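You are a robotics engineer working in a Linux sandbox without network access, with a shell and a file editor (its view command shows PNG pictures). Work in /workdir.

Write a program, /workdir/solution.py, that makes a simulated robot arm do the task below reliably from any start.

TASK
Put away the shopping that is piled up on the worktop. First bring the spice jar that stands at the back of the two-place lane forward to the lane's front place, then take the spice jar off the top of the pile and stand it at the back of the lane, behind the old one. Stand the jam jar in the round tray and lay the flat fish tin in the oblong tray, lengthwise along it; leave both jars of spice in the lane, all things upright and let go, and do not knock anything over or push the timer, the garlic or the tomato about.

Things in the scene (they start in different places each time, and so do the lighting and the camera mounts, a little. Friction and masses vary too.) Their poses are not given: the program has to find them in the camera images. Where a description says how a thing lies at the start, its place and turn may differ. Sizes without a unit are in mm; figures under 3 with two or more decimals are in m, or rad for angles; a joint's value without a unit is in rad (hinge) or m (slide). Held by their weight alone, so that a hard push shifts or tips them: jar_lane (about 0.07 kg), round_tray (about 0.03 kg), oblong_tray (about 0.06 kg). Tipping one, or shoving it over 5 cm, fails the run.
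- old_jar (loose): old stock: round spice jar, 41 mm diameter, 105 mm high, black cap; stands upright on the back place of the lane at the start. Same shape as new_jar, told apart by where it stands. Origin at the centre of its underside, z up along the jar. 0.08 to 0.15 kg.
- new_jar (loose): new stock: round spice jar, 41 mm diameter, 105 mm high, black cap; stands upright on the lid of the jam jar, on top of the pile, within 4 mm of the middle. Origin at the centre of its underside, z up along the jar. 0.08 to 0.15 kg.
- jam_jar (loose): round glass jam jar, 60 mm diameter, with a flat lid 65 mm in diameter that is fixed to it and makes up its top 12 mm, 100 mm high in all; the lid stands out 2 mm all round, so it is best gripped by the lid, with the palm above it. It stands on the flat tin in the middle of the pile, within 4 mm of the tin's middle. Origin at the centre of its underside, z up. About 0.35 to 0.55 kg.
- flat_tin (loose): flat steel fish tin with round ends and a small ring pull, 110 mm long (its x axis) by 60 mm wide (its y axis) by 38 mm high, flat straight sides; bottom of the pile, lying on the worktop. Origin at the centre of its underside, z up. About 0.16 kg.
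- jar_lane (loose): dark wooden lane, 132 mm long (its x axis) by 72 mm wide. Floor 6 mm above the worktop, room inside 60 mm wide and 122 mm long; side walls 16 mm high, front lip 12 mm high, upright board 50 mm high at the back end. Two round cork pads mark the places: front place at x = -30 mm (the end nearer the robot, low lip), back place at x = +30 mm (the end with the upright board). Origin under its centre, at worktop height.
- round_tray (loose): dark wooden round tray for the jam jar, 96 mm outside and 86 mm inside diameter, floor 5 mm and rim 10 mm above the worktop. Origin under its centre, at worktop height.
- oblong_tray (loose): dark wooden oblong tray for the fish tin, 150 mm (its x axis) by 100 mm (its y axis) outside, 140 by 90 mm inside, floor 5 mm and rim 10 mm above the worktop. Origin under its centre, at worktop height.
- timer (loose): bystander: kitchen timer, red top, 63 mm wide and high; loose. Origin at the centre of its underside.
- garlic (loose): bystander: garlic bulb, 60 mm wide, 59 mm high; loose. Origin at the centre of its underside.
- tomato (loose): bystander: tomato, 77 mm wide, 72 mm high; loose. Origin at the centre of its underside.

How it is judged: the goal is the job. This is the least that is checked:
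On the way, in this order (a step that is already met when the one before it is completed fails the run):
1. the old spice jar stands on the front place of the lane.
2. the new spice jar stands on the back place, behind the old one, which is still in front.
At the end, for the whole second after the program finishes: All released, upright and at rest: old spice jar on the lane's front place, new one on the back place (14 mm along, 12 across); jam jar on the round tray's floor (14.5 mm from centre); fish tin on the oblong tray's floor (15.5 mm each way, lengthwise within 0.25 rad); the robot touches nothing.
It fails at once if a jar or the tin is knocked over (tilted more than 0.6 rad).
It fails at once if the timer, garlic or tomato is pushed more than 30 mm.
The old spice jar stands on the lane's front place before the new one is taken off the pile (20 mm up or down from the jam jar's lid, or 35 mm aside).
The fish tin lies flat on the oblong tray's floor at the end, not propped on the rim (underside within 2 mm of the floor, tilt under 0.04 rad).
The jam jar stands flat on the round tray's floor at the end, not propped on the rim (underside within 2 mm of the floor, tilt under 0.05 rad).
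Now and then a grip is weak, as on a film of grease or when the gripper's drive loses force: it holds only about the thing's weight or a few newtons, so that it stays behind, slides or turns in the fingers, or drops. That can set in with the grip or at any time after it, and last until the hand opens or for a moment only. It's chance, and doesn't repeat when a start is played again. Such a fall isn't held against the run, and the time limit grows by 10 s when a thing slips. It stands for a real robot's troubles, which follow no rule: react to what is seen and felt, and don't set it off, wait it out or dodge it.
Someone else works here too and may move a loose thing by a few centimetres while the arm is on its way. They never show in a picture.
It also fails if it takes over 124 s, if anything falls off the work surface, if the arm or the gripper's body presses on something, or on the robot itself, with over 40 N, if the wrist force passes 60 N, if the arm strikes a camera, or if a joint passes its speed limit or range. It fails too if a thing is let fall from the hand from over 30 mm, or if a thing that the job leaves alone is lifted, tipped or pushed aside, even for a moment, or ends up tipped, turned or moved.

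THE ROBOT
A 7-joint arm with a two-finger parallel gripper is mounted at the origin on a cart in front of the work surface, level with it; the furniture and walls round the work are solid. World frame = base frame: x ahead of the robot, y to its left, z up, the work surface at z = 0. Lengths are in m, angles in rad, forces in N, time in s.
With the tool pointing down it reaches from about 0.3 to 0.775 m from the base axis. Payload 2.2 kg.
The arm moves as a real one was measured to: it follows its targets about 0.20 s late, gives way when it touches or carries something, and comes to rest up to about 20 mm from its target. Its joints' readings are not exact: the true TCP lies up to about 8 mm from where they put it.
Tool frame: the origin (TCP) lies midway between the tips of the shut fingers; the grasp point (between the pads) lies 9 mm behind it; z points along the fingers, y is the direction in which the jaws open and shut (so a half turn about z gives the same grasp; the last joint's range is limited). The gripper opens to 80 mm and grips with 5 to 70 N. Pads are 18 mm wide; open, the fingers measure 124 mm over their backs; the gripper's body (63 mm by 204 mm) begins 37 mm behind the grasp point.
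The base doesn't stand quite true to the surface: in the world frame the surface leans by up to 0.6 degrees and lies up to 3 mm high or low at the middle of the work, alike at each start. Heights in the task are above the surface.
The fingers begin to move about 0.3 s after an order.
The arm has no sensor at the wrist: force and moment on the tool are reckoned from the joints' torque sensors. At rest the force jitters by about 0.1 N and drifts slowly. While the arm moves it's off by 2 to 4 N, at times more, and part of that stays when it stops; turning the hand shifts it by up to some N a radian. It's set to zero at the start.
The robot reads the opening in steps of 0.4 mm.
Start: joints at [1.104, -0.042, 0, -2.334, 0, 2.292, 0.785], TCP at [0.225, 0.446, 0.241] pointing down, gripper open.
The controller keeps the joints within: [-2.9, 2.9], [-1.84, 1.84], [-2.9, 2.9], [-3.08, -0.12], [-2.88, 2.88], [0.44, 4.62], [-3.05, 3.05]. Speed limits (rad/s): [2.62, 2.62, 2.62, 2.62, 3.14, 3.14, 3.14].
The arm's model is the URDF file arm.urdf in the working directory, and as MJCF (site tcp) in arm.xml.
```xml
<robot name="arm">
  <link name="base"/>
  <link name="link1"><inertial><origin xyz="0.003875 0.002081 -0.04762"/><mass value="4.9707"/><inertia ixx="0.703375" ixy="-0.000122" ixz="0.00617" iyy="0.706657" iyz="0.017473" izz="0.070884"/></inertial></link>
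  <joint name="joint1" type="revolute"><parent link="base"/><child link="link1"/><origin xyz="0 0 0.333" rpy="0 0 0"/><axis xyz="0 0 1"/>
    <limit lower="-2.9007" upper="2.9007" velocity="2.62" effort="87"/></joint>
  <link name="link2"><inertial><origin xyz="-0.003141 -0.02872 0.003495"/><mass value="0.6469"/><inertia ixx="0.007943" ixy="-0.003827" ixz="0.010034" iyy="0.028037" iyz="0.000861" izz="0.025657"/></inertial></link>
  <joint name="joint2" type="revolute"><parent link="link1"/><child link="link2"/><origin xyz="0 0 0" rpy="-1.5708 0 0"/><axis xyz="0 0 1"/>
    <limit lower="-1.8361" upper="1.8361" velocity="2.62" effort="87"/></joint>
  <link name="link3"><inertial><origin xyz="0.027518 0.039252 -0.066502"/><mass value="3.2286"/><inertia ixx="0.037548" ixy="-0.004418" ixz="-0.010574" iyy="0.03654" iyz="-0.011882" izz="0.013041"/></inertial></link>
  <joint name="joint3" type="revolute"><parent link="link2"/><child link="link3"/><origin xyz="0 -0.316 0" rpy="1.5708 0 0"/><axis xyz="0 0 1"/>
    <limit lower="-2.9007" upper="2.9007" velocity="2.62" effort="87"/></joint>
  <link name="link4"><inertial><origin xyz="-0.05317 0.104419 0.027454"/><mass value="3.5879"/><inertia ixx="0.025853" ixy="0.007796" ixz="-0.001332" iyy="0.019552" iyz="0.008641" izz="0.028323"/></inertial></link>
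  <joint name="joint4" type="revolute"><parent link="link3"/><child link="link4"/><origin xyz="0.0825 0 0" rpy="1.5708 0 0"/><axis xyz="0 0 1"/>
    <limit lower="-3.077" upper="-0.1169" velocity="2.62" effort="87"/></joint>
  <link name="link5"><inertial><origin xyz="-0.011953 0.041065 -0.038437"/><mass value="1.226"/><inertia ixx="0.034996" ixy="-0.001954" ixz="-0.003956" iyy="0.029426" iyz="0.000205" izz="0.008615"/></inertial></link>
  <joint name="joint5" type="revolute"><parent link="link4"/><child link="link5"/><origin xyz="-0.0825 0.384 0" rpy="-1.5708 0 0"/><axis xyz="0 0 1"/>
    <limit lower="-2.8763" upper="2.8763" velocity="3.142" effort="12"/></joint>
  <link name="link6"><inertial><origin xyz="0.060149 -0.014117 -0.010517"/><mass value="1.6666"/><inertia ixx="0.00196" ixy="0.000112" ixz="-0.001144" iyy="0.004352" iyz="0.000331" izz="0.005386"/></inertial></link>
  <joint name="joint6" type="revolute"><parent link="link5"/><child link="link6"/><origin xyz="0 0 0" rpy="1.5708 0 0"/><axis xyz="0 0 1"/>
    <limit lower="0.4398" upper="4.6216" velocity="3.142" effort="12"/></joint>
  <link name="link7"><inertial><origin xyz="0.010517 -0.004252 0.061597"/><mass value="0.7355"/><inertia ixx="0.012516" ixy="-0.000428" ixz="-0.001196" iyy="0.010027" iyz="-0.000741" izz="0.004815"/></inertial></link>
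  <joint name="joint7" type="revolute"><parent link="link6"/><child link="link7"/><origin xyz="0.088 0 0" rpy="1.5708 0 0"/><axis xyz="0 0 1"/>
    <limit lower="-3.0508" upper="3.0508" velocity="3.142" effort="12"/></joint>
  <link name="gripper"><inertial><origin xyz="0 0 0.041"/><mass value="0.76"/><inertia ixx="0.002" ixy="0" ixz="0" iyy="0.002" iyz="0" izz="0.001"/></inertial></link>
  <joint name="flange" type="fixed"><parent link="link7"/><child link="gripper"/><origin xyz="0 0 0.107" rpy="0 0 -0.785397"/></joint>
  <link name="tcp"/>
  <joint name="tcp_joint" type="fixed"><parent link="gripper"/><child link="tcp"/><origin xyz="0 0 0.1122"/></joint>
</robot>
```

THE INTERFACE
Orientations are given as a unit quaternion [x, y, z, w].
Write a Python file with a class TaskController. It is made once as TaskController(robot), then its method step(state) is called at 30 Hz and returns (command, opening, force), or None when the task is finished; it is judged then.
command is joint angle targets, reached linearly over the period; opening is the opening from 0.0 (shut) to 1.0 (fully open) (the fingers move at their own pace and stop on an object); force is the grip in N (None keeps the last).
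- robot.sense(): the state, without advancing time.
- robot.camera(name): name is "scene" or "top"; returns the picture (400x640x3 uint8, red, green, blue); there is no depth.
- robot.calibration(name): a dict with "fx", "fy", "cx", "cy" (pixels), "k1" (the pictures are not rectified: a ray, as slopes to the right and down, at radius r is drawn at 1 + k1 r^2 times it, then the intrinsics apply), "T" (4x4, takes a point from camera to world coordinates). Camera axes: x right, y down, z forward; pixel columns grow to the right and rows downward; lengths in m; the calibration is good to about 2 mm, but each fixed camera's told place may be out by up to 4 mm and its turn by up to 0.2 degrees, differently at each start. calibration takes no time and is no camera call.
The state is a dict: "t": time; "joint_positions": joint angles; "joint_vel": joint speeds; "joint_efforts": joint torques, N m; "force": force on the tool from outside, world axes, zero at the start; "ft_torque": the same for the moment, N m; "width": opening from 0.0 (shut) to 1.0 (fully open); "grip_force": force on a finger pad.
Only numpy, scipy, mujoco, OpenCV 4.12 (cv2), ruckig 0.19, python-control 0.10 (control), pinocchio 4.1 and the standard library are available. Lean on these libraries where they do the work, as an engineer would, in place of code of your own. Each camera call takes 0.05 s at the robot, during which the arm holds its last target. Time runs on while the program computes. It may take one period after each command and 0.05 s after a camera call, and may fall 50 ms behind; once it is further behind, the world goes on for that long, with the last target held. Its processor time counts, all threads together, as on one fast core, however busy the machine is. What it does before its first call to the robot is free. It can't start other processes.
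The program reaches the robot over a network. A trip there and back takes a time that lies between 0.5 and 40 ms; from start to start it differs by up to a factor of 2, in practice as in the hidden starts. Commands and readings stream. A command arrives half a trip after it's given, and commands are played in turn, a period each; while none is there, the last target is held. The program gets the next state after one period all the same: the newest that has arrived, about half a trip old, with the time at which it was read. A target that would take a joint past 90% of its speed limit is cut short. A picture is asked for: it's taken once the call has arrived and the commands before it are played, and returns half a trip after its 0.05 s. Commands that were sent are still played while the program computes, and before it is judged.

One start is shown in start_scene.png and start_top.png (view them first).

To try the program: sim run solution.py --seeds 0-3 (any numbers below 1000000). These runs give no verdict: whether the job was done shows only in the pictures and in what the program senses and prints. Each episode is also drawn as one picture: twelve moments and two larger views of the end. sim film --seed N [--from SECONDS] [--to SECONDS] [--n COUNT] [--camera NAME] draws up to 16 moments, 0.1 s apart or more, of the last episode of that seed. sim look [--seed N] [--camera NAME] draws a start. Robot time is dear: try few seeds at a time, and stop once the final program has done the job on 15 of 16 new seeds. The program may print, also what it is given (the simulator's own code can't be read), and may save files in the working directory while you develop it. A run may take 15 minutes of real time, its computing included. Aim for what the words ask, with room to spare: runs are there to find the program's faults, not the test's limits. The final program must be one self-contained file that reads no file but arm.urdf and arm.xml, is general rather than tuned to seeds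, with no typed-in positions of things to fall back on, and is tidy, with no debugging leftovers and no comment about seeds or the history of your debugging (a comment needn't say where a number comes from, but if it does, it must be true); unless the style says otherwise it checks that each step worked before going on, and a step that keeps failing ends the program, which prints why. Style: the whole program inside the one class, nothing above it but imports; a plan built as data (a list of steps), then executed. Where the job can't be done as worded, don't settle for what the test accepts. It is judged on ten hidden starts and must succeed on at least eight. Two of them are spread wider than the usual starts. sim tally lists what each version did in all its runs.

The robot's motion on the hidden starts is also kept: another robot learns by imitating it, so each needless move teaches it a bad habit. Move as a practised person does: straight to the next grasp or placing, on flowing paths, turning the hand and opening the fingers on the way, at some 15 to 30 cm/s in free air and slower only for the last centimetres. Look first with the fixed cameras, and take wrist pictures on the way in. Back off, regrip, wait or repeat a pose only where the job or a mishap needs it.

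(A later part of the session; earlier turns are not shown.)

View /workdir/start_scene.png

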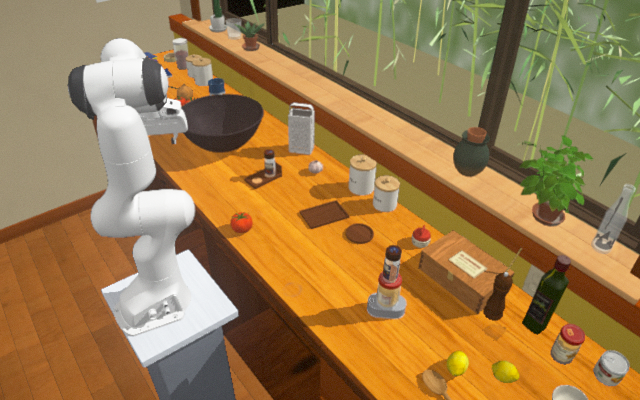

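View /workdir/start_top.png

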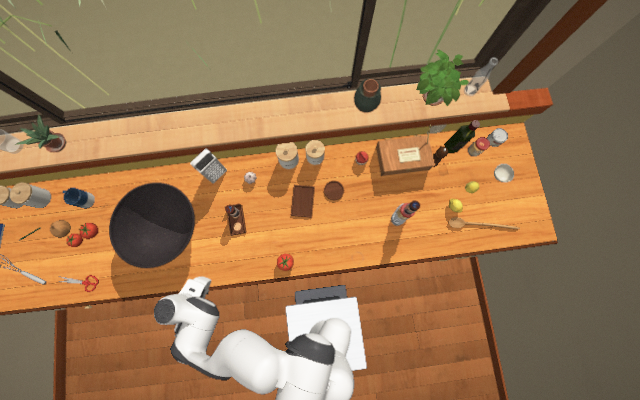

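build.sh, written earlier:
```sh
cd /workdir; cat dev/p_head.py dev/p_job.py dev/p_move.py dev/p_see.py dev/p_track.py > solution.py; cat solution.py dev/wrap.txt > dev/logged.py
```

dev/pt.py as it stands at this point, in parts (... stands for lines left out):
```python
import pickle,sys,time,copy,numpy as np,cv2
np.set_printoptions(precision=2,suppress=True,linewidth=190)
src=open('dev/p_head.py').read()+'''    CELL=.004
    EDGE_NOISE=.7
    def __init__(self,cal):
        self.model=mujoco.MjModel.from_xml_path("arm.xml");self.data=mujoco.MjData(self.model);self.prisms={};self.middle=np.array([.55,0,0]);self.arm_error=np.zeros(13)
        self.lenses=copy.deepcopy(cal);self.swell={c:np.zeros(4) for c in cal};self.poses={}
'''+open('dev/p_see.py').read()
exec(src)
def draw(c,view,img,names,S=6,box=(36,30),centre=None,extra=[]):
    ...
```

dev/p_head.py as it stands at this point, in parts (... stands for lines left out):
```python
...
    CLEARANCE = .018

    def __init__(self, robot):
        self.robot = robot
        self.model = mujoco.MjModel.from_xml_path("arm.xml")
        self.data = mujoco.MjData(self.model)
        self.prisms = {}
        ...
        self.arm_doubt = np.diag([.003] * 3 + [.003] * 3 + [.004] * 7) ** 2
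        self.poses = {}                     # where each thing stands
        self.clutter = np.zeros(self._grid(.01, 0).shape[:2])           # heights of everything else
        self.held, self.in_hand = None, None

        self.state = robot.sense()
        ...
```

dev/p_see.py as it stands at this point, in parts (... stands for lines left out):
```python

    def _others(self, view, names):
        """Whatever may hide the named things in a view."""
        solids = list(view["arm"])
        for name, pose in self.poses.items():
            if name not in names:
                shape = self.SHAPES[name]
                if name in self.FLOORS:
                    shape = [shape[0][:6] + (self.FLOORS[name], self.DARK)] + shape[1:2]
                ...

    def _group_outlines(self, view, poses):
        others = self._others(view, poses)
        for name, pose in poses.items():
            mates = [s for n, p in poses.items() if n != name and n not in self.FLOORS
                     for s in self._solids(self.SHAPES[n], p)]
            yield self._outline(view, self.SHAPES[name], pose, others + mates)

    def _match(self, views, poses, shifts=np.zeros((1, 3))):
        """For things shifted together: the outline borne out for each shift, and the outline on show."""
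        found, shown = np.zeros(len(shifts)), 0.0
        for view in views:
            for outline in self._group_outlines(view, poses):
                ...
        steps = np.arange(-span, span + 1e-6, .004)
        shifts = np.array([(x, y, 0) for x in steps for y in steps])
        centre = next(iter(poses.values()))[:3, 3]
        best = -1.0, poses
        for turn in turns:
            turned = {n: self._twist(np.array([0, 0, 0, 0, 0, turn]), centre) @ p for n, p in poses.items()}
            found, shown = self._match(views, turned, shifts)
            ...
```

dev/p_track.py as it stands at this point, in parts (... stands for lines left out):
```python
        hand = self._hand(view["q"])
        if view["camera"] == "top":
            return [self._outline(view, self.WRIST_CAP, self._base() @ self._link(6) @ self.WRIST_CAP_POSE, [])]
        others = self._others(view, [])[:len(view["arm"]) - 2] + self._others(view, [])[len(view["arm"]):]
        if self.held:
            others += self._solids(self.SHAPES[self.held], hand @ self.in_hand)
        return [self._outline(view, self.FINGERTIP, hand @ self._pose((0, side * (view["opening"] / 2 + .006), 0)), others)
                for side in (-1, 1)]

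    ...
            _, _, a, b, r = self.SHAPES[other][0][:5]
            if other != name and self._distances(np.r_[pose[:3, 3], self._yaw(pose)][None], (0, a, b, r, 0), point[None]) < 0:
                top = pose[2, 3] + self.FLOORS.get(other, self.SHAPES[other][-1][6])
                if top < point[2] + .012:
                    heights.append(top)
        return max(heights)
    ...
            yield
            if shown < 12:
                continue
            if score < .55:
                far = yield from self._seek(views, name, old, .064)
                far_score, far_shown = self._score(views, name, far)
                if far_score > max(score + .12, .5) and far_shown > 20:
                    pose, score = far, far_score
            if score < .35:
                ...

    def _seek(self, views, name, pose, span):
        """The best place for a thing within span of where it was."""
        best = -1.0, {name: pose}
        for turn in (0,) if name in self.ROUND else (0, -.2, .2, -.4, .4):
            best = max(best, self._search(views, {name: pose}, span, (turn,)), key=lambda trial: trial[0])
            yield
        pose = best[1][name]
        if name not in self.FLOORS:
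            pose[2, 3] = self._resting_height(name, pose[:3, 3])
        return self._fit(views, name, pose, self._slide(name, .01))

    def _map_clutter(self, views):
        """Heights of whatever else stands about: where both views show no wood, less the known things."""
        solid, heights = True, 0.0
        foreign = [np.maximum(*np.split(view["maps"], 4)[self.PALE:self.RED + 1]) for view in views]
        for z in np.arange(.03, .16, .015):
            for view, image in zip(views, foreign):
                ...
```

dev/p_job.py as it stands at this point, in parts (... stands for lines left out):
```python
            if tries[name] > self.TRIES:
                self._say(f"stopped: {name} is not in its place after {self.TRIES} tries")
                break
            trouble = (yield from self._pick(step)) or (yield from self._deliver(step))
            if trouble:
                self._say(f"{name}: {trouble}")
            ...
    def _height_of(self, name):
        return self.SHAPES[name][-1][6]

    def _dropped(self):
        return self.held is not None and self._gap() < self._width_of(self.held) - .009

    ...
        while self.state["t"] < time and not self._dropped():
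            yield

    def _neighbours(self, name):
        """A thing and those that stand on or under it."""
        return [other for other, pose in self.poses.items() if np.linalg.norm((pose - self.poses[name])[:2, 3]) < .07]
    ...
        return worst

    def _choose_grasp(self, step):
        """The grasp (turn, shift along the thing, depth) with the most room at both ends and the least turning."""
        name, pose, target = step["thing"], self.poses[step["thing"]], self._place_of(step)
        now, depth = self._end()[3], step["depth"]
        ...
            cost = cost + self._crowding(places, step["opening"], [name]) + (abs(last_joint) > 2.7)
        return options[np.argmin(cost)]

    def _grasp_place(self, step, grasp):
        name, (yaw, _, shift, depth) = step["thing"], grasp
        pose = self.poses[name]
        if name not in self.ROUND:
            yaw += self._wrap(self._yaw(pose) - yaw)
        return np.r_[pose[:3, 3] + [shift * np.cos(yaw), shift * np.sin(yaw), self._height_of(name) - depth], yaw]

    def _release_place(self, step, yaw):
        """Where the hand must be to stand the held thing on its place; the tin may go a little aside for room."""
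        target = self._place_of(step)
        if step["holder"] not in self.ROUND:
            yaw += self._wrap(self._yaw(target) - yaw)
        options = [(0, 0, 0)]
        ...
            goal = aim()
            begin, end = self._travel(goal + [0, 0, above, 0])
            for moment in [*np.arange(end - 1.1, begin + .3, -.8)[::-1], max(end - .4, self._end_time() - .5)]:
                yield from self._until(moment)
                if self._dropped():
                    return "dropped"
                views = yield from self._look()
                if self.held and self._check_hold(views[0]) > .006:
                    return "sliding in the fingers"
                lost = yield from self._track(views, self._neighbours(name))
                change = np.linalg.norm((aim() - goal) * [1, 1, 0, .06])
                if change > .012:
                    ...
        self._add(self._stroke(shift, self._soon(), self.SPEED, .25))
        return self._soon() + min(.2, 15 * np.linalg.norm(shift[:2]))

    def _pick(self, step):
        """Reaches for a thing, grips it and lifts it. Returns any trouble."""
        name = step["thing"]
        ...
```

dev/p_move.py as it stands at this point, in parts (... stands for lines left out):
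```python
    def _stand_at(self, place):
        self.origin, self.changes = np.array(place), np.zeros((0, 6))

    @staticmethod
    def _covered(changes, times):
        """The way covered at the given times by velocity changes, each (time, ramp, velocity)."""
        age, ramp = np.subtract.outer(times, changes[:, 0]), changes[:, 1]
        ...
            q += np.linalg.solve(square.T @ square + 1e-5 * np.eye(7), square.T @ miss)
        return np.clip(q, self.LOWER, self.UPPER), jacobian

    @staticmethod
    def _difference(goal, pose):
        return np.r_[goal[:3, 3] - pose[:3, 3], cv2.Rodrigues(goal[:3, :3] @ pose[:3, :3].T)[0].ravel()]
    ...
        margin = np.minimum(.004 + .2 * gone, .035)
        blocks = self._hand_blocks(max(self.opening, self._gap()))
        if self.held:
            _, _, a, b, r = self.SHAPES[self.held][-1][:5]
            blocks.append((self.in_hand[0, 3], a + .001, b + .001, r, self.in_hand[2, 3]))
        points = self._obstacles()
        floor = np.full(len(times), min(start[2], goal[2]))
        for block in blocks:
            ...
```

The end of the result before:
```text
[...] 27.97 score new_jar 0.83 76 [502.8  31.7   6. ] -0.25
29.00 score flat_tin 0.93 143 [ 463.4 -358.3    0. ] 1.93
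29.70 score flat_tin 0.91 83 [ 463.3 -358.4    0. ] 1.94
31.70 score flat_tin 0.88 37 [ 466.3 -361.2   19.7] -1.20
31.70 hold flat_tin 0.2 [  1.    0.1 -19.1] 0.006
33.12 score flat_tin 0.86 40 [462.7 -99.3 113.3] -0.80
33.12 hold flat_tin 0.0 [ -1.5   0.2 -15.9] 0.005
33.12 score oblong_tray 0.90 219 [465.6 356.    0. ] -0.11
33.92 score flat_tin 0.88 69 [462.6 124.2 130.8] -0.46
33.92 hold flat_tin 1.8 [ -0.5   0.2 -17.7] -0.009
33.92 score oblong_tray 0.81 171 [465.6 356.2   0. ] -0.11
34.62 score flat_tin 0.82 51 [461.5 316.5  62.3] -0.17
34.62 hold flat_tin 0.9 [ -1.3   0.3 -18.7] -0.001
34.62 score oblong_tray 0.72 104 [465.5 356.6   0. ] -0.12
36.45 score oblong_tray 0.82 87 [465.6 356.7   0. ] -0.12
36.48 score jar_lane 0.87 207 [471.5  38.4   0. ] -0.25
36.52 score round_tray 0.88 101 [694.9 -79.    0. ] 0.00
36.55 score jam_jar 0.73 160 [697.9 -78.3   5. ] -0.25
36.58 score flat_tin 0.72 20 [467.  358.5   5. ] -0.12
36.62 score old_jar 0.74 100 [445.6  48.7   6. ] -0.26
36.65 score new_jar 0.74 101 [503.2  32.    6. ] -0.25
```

View /workdir/data/z.png

View /workdir/data/y.png

View /workdir/pics/film_18_10.png

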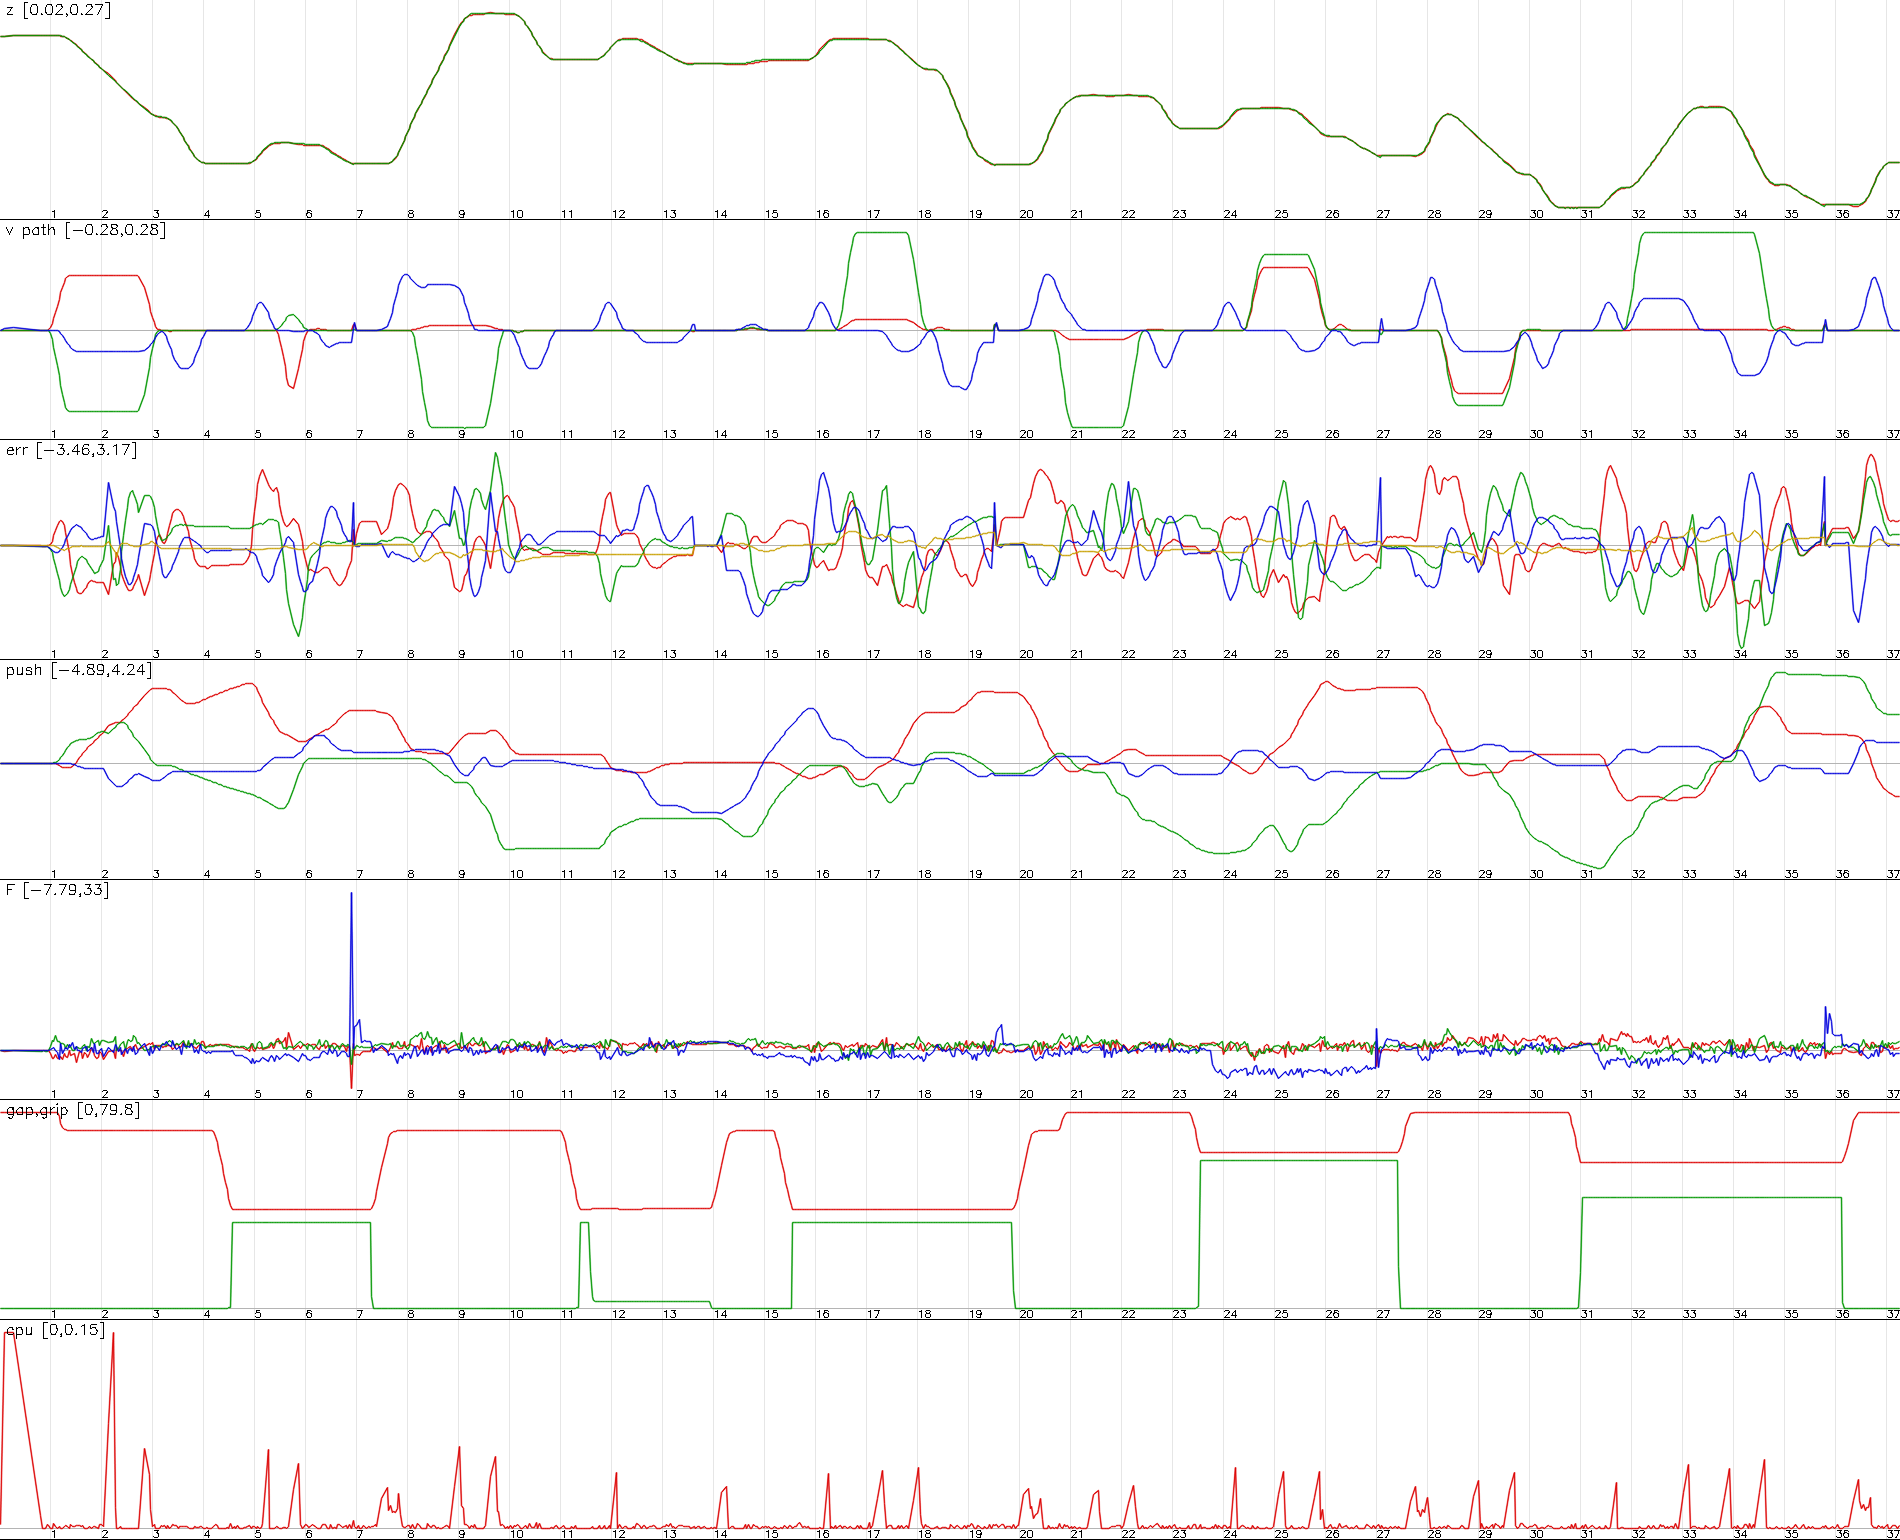

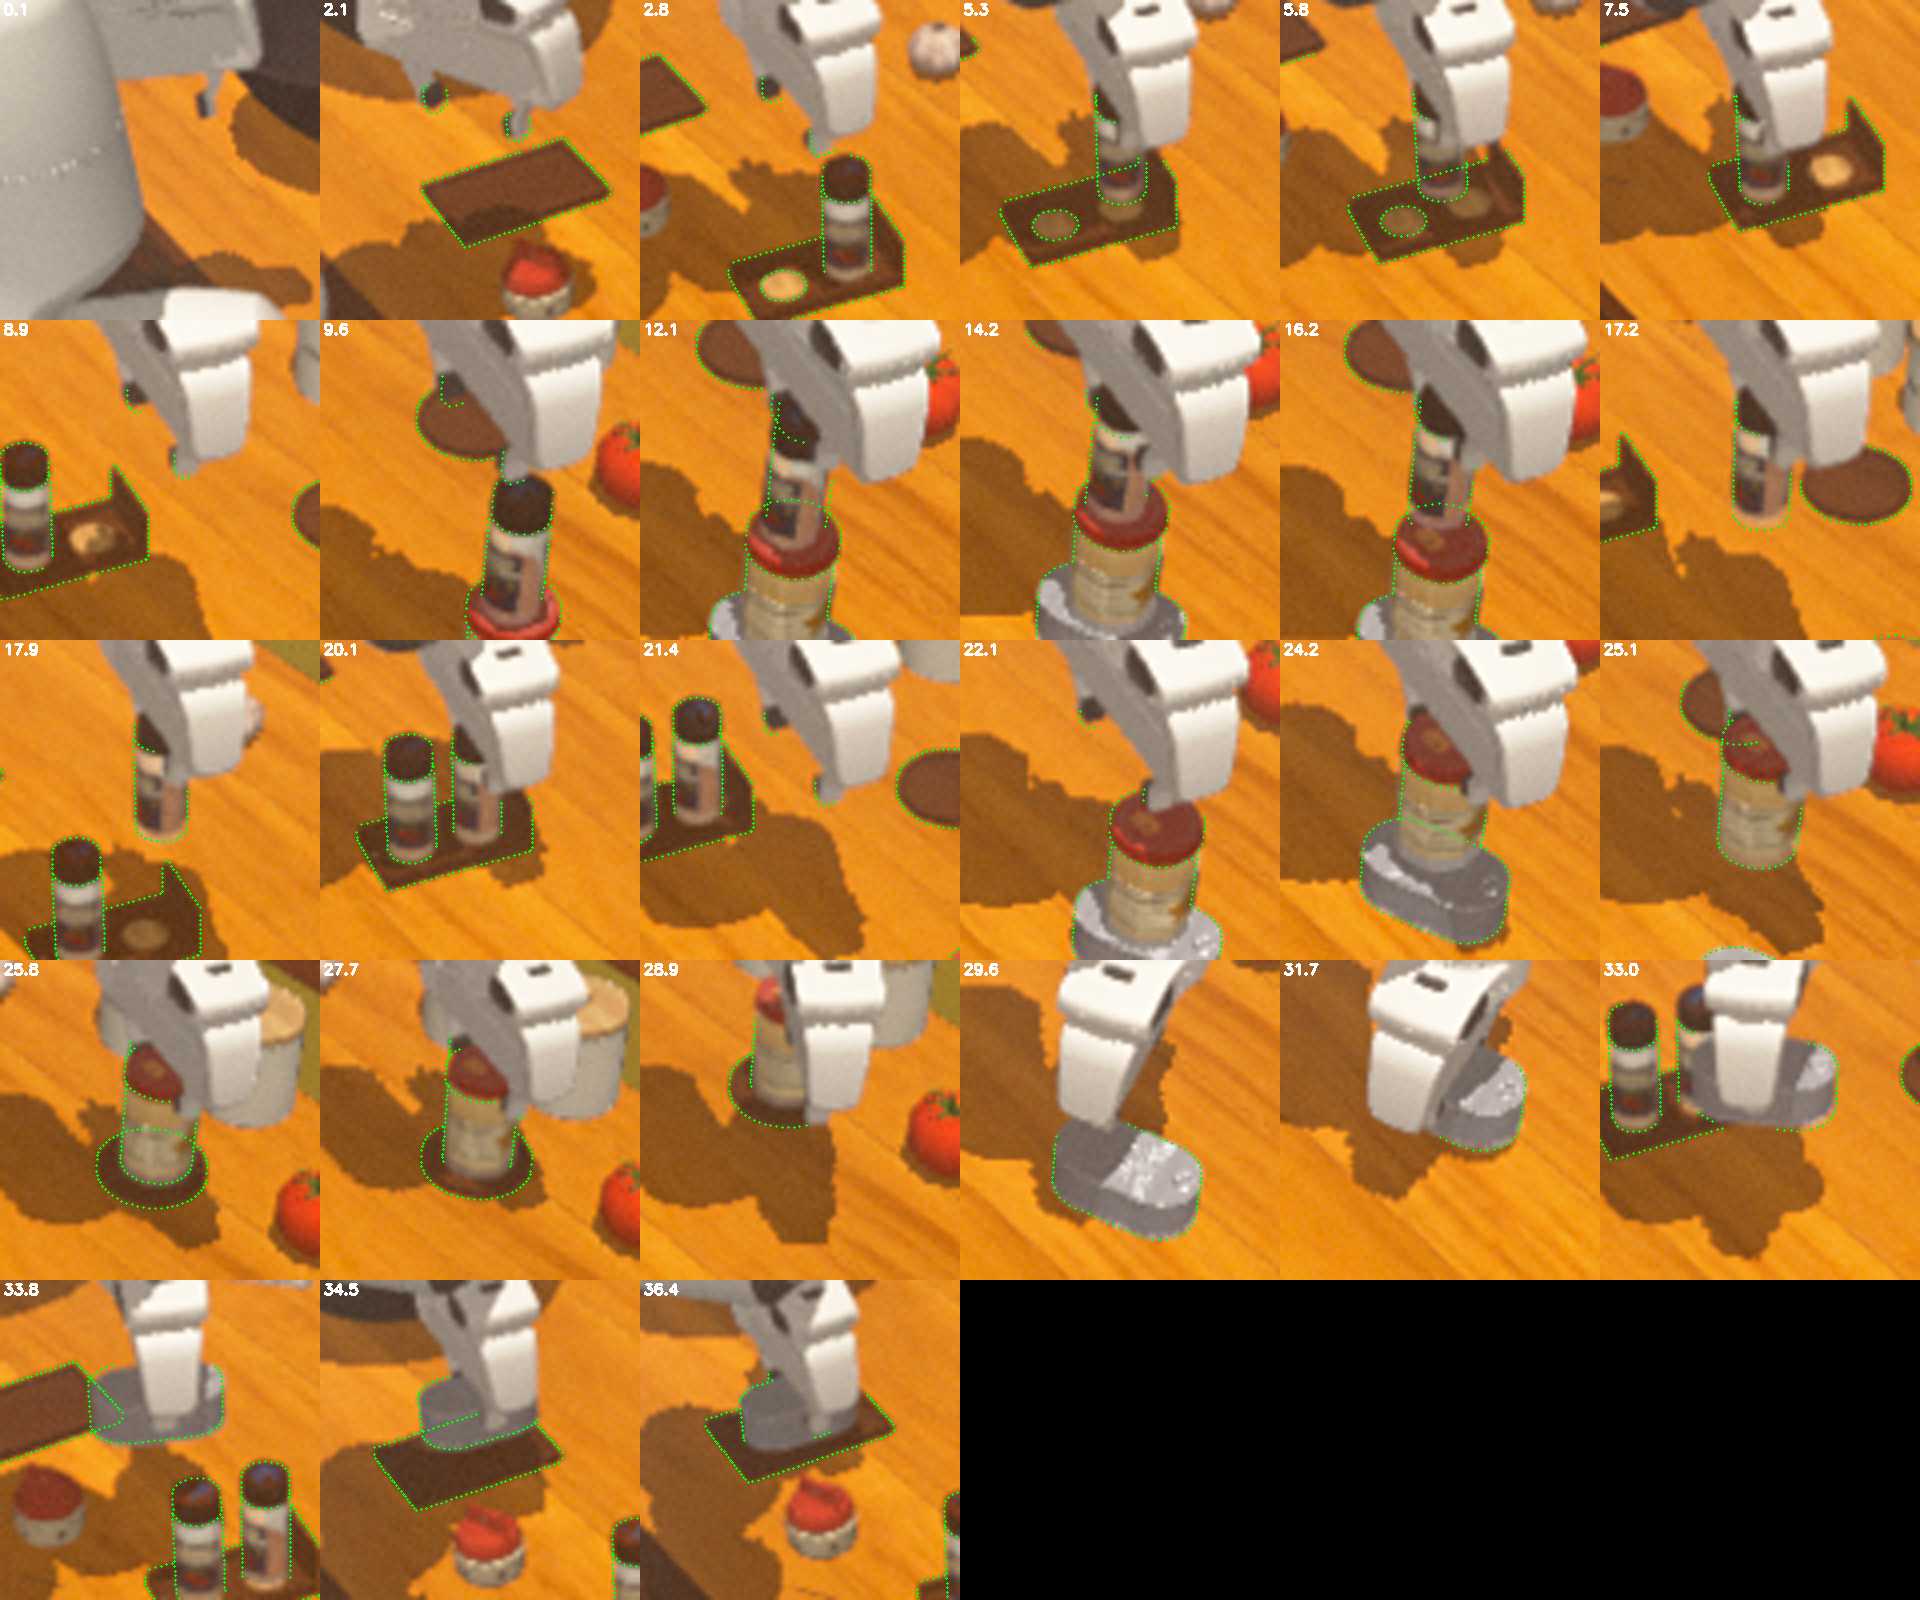

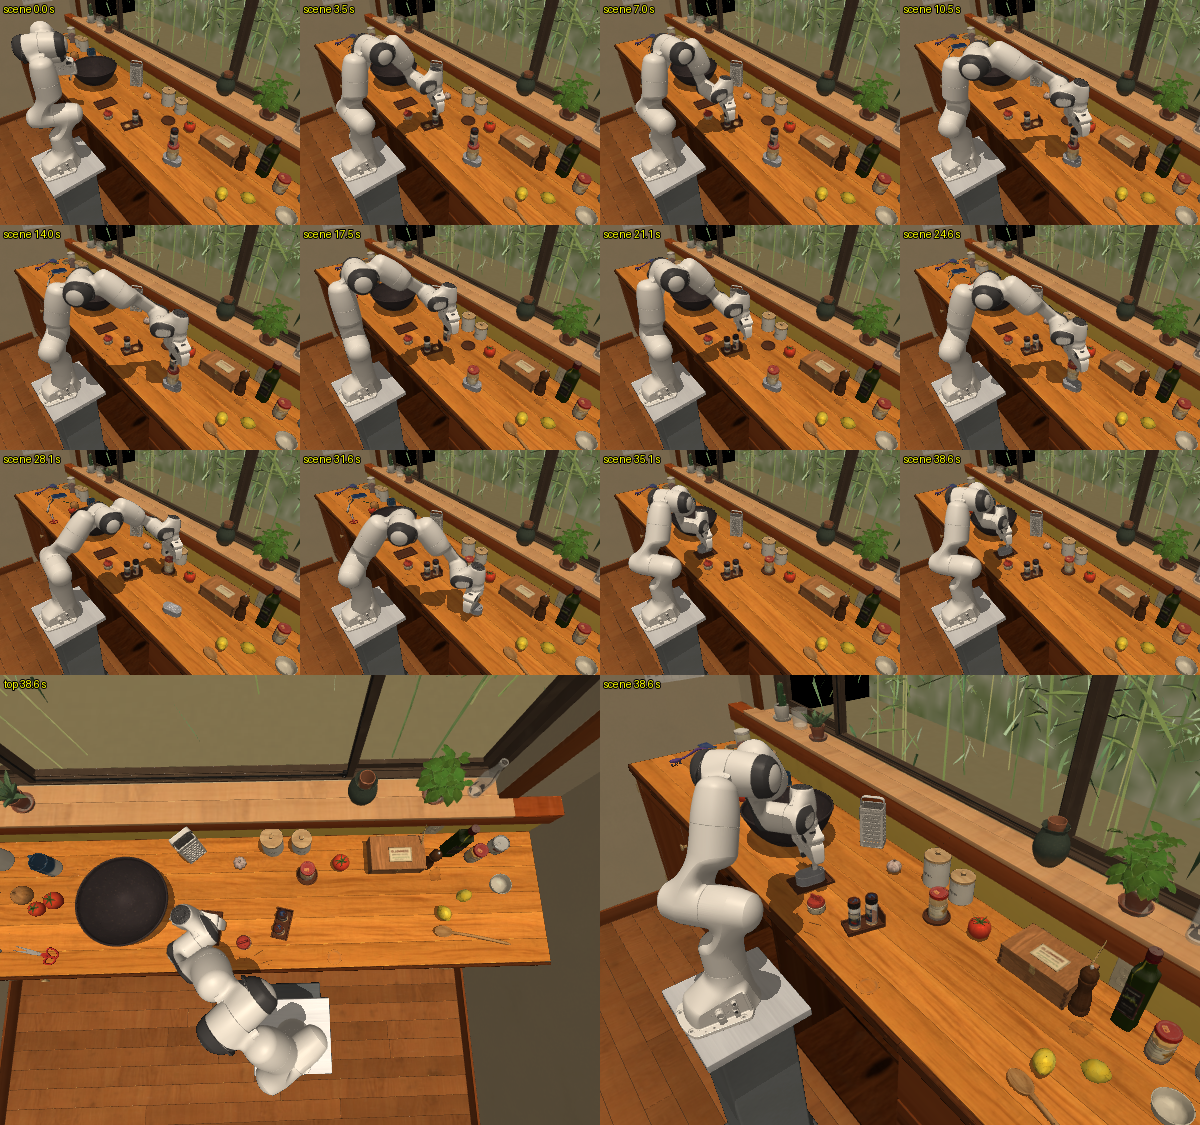

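```bash
cd /workdir; python - <<'E'
def sub(f,a,b):
    s=open(f).read();assert s.count(a)==1,(f,a,s.count(a));open(f,'w').write(s.replace(a,b))
def cut(f,a,b,new):
    s=open(f).read();i=s.index(a);j=s.index(b,i) if b else len(s);open(f,'w').write(s[:i]+new+s[j:])
J,S,T,H='dev/p_job.py','dev/p_see.py','dev/p_track.py','dev/p_head.py'
sub(H,"    TRIES = 5\n",'''    TRIES = 5
    SLIPPING, DROPPED = "slipping in the fingers", "dropped"
''')
sub(H,"        self.robot = robot\n","        cv2.setNumThreads(1)\n        self.robot = robot\n")
sub(H,"self.held, self.in_hand = None, None\n","self.held, self.in_hand = None, None    # the thing in the hand and its pose there\n        self.taken_from = None              # where that thing stood\n")
sub(S,'''        solids = list(view["arm"])
''','''        solids = list(view["arm"])
        if self.held and self.held not in names:
            solids += self._solids(self.SHAPES[self.held], self._hand(view["q"]) @ self.in_hand)
''')
sub(S,'''        best = -1.0, poses
''','''        for name, pose in poses.items():
            for other, taken in self.poses.items():
                if other not in poses and abs(taken[2, 3] - pose[2, 3]) < .02 and (name in self.FLOORS) == (other in self.FLOORS):
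                    shifts = shifts[np.linalg.norm(shifts + (pose - taken)[:3, 3], axis=1) > .035]
        best = 0.0, poses
        if not len(shifts):
            return best
''')
cut(T,'        others = self._others(view, [])[:len','        return [self._outline(view, self.FINGERTIP','''        others = self._others(view, [])
        del others[len(view["arm"]) - 2:len(view["arm"])]
''')
sub(T,"top < point[2] + .012","top < point[2] + .025")
sub(T,"if score < .55:","if score < .72:")
sub(T,"max(score + .12, .5)","max(score + .08, .5)")
cut(T,'        best = -1.0, {name: pose}','    def _map_clutter','''        best = -1.0, {name: pose}
        for turn in (0,) if name in self.ROUND else (0, -.2, .2, -.4, .4):
            best = max(best, self._search(views, {name: pose}, span, (turn,)), key=lambda trial: trial[0])
            yield
            if best[0] > .7:
                break
        pose = best[1][name].copy()
        if name not in self.FLOORS:
            pose[2, 3] = self._resting_height(name, pose[:3, 3])
        pose = self._search(views, {name: pose}, .012)[1][name]
        return self._fit(views, name, pose, self._slide(name, .01))

''')
sub(J,"trouble = (yield from self._pick(step)) or (yield from self._deliver(step))","trouble = (yield from self._reach(step)) or (yield from self._transfer(step))")
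cut(J,'    def _dropped(self):','    def _neighbours','''    def _mishap(self):
        """What the fingers feel to be wrong with the grip, if anything."""
        if self.held and self._gap() < self._width_of(self.held) - .009:
            return self.DROPPED
        if self.held and self.state["grip_force"] < .4 * self.force:
            return self.SLIPPING
        return None

    def _until(self, time, heed=(SLIPPING, DROPPED)):
        """Lets the path run until a time, or until a mishap that is to be heeded, which is returned."""
        while self._mishap() not in heed:
            if self.state["t"] >= time:
                return None
            yield
        return self._mishap()

''')
sub(J,'''                yield from self._until(moment)
                if self._dropped():
                    return "dropped"
''','''                if trouble := (yield from self._until(moment)):
                    return trouble
''')
sub(J,'''                if self.held and self._check_hold(views[0]) > .006:
                    return "sliding in the fingers"
''','''                if self.held and (self._check_hold(views[0]) > .006 or self._mishap()):
                    return self._mishap() or self.SLIPPING
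''')
cut(J,'    def _pick(self, step):',None,'''    def _reach(self, step):
        """Brings the open fingers down round a thing. Returns any trouble."""
        name = step["thing"]
        self.opening, self.force = step["opening"], step["force"]
        self.grasp = self._choose_grasp(step)
        trouble = yield from self._approach(name, lambda: self._grasp_place(step), self.grasp[3] + .025)
        return trouble or (yield from self._close_in(step))

    def _close_in(self, step):
        """The last centimetres to the grasp. It returns early, as the fingers are slow to start."""
        goal = self._grasp_place(step)
        start = self._line_up(goal)
        self._add(self._stroke(goal - self._end(), start, .11))
        while self.state["t"] < self._end_time() - .35:
            if self._here()[2] - self._path(self.state["t"])[2] > .008:
                self._stand_at(self._here())
                return "the fingers came down on something"
            yield
        return None

    def _transfer(self, step):
        """Grips a thing and stands it on its place; if it slips, puts it down and grips anew. Returns any trouble."""
        name = step["thing"]
        for _ in range(self.TRIES):
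            trouble = (yield from self._grip(step)) or (yield from self._deliver(step))
            if trouble != self.SLIPPING:
                return trouble
            self._say(f"{name}: {trouble}, putting it down")
            if trouble := (yield from self._land(step)):
                return trouble
            yield from self._let_go(step)
            views = yield from self._look()
            lost = yield from self._track(views, self._neighbours(name))
            if self._is_done(step):
                return None
            if name in lost or np.linalg.norm((self._grasp_place(step) - self._end())[:2]) > .012:
                return "not between the fingers any more"
            self.grasp = (self._end()[3], *self.grasp[1:])
            if trouble := (yield from self._close_in(step)):
                return trouble
        return "keeps slipping"

    def _grip(self, step):
        """Shuts the fingers, starts lifting and looks whether the thing comes along. Returns any trouble."""
        name = step["thing"]
        self.opening = 0.0
        deadline, gaps = self.state["t"] + 2, []
        while self.state["t"] < deadline and self.state["grip_force"] < .7 * self.force:
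            gaps.append(self._gap())
            if len(gaps) > 5 and gaps[-6] - gaps[-1] < .0005 and gaps[-1] < gaps[0] - .003:
                break
            yield
        if abs(self._gap() - self._width_of(name)) > .007:
            return f"the fingers shut to {1000 * self._gap():.0f} mm"
        hand = self._hand(self.state["joint_positions"])
        x, _, z = np.linalg.solve(hand, self.poses.pop(name))[:3, 3]
        self.held, self.in_hand = name, self._pose((x, 0, z))
        self.taken_from = hand @ self.in_hand
        if self._mishap():
            return self._mishap()
        self.load = step["weight"]
        self._add(self._stroke((0, 0, .028, 0), self._soon(), .075, .3))
        if trouble := (yield from self._until(self._end_time() - .35)):
            return trouble
        views = yield from self._look(("scene",))
        return self._mishap() or (self.SLIPPING if self._check_hold(views[0]) > .005 else None)

    def _deliver(self, step):
        """Carries the held thing to its place and lowers it until it stands. Returns any trouble."""
        for _ in range(3):
            if trouble := (yield from self._approach(step["holder"], lambda: self._release_place(step), .026)):
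                return trouble
            goal = self._release_place(step)
            if trouble := (yield from self._set_down(goal)):
                return trouble
            if self._here()[2] - goal[2] < .004:
                return None
            views = yield from self._look()
            self._check_hold(views[0])
            yield from self._track(views, self._neighbours(step["holder"]))
            if np.linalg.norm((self._release_place(step) - self._here())[:2]) < .007:
                return None
            self._say(f"{self.held} came down beside its place")
            self.touching, self.load = False, step["weight"]
        return "could not be stood on its place"

    def _landing(self, step):
        """The handiest place to put the held thing down: its own, the one it came from, or free worktop."""
        here, turned = self._end(), (self._pose((0, 0, 0), self._end()[3]) @ self.in_hand)[:3, 3]
        steps = np.arange(-.16, .17, .02)
        free = np.array([(here[0] + x, here[1] + y, -turned[2], here[3]) for x in steps for y in steps])
        free = free[(free[:, 0] > self.AREA[0] + .1) & (np.hypot(free[:, 0], free[:, 1]) < .72)]
        places = np.vstack([self._release_place(step), [*(self.taken_from[:3, 3] - turned), here[3]], free])
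        cost = np.linalg.norm((places - here)[:, :2], axis=1)
        cost[0] -= .04
        if len(free):
            points = self._obstacles()
            points = points[np.linalg.norm(points[:, :2] - here[:2], axis=1) < .3]
            cost[2:] += .06
            for block in [*self._hand_blocks(step["opening"]), self._held_block()]:
                in_the_way = points[points[:, 2] > free[0, 2] + block[4] - .015]
                cost[2:] += self._distances(free, block, in_the_way).min(1, initial=1) < .025
            for other, pose in self.poses.items():
                cost[2:] += np.linalg.norm(free[:, :2] - pose[:2, 3], axis=1) < .07
        return places[np.argmin(cost)]

    def _land(self, step):
        """Puts the held thing down as soon as can be done. Returns any trouble."""
        self._brake()
        goal = self._landing(step)
        if np.linalg.norm((goal - self._end()) * [1, 1, 0, .06]) > .006:
            self._travel(goal + [0, 0, .022, 0])
            if trouble := (yield from self._until(self._end_time() - .45, [self.DROPPED])):
                return trouble
        return (yield from self._set_down(goal))

    def _set_down(self, goal):
        """Lowers the held thing to goal, slowly at the last, until the hand is stopped. Returns any trouble."""
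        start = self._line_up(goal)
        height = self._end()[2] - goal[2]
        quick = self._stroke((0, 0, -max(height - .016, 0), 0), start, .17)
        slow = self._stroke((0, 0, -min(height, .016) - .010, 0), max(start, quick[1, 0] - .05), self.CREEP, .3)
        self._add(np.vstack([quick, slow]))
        recent = []
        while self.state["t"] < self._end_time():
            if self._mishap() == self.DROPPED:
                return self.DROPPED
            yield
            recent = recent[-2:] + [(self._here()[2], self._path(self.state["t"])[2])]
            (was, wanted_was), (z, wanted) = recent[0], recent[-1]
            if self.state["t"] > start + .2 and z - wanted > .0025 and was - z < .3 * (wanted_was - wanted):
                break
        self._stand_at(self._here())
        self.touching, self.load = True, 0.0
        return None

    def _let_go(self, step):
        """Opens the fingers and notes where the thing should now stand."""
        name = step["thing"]
        if self.held:
            pose = self._hand(self.state["joint_positions"]) @ self.in_hand
            self.poses[name] = self._pose((*pose[:2, 3], self._resting_height(name, pose[:3, 3])), self._yaw(pose))
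        self.held, self.load, self.opening = None, 0.0, step["opening"]
        deadline = self.state["t"] + 1.5
        while self._gap() < self._width_of(name) + .003 and self.state["t"] < deadline:
            yield
        self.touching = False

    def _withdraw(self, step, trouble):
        """Lets go, lifts the hand clear and looks at the result. Returns whether the thing was seen."""
        name = step["thing"]
        if trouble and self.held and trouble != self.DROPPED:
            self.touching = False
            yield from self._land(step)
        self._brake()
        yield from self._let_go(step)
        rise = max(self.poses[name][2, 3] + self._height_of(name) + .035 - self._end()[2], 0)
        self._add(self._stroke((0, 0, rise, 0), self._soon(), .16))
        yield from self._until(self._end_time() if trouble else self._soon())
        views = yield from self._look()
        lost = yield from self._track(views, list(self.poses))
        if name in lost and not (yield from self._find_again(name)):
            return False
        self._map_clutter(views)
        yield
        return True

    def _find_again(self, name):
        """Lifts the hand out of the cameras' way and searches widely for a thing. Returns whether it was found."""
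        self._add(self._stroke((0, 0, max(.32 - self._end()[2], 0), 0), self._soon(), .24))
        yield from self._until(self._end_time() - .2)
        views = yield from self._look()
        last, trials = self.poses[name], []
        starts = [self._pose((*last[:2, 3], .003), self._yaw(last) + turn)
                  for turn in ((0,) if name in self.ROUND else (0, 1.05, -1.05))]
        for start in starts + [last] + ([] if self.taken_from is None else [self.taken_from]):
            pose = yield from self._seek(views, name, start, .14)
            trials.append((self._score(views, name, pose)[0], pose))
        score, self.poses[name] = max(trials, key=lambda trial: trial[0])
        return score > .55
''')
sub(J,'''    def _grasp_place(self, step, grasp):
        name, (yaw, _, shift, depth) = step["thing"], grasp
''','''    def _grasp_place(self, step):
        name, (yaw, _, shift, depth) = step["thing"], self.grasp
''')
sub(J,"def _release_place(self, step, yaw):","def _release_place(self, step):")
sub(J,'''        target = self._place_of(step)
        if step["holder"] not in''','''        target, yaw = self._place_of(step), self.grasp[1]
        if step["holder"] not in''')
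sub(J,"The grasp (turn, shift along the thing, depth)","The grasp (yaw at picking, yaw at placing, shift, depth)")
sub(H,"        self.held, self.in_hand = None, None ","        self.grasp = None\n        self.held, self.in_hand = None, None ")
M='dev/p_move.py'
sub(M,'''            _, _, a, b, r = self.SHAPES[self.held][-1][:5]
            blocks.append((self.in_hand[0, 3], a + .001, b + .001, r, self.in_hand[2, 3]))
''','''            blocks.append(self._held_block())
''')
sub(M,'''    @staticmethod
    def _distances''','''    def _held_block(self):
        _, _, a, b, r = self.SHAPES[self.held][-1][:5]
        return self.in_hand[0, 3], a + .001, b + .001, r, self.in_hand[2, 3]

    @staticmethod
    def _distances''')
E
sh dev/build.sh; sim run dev/logged.py --seeds 0-3
```

```text
seed 0: ran (31.57 s, 0.38 s of it while the program computed)
  peaks (forces smoothed over 0.04 s; joint_speed as a share of its limit): {'wrist_N': 7.79, 'joint_speed': 0.5}
  printed:
    log 1
     30.0 s: all put away; off their places by (along, across, mm): old_jar [-1.5  4.9], new_jar [3.4 2.3], jam_jar [ 3.  -0.3], flat_tin [ 1.7 -1.5]
seed 1: ran (33.28 s, 0.78 s of it while the program computed)
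  peaks (forces smoothed over 0.04 s; joint_speed as a share of its limit): {'wrist_N': 7.36, 'joint_speed': 0.34}
  printed:
    log 1
     31.8 s: all put away; off their places by (along, across, mm): old_jar [1.  2.4], new_jar [0.1 1.3], jam_jar [4.9 1.2], flat_tin [-0.7  0.8]
seed 2: ran (34.23 s, 0.84 s of it while the program computed)
  peaks (forces smoothed over 0.04 s; joint_speed as a share of its limit): {'wrist_N': 9.03, 'joint_speed': 0.37}; upsets: ['round_tray was moved 19 mm at 4.0 s']
  printed:
    log 1
     21.7 s: jam_jar came down beside its place
     32.6 s: all put away; off their places by (along, across, mm): old_jar [1.6 3.4], new_jar [3.3 4.2], jam_jar [0.8 5. ], flat_tin [ 0.3 -0.4]
seed 3: ran (32.97 s, 0.37 s of it while the program computed)
  peaks (forces smoothed over 0.04 s; joint_speed as a share of its limit): {'wrist_N': 6.55, 'joint_speed': 0.5}; upsets: ['round_tray was moved 25 mm at 2.7 s']
  printed:
    log 1
     31.4 s: all put away; off their places by (along, across, mm): old_jar [2.7 2.7], new_jar [5.  1.2], jam_jar [6.2 3.2], flat_tin [4.5 1. ]
seed 0 drawn, picture: /workdir/pics/film_22_0.png
seed 1 drawn, picture: /workdir/pics/film_22_1.png
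seed 2 drawn, picture: /workdir/pics/film_22_2.png
seed 3 drawn, picture: /workdir/pics/film_22_3.png
4 run
```

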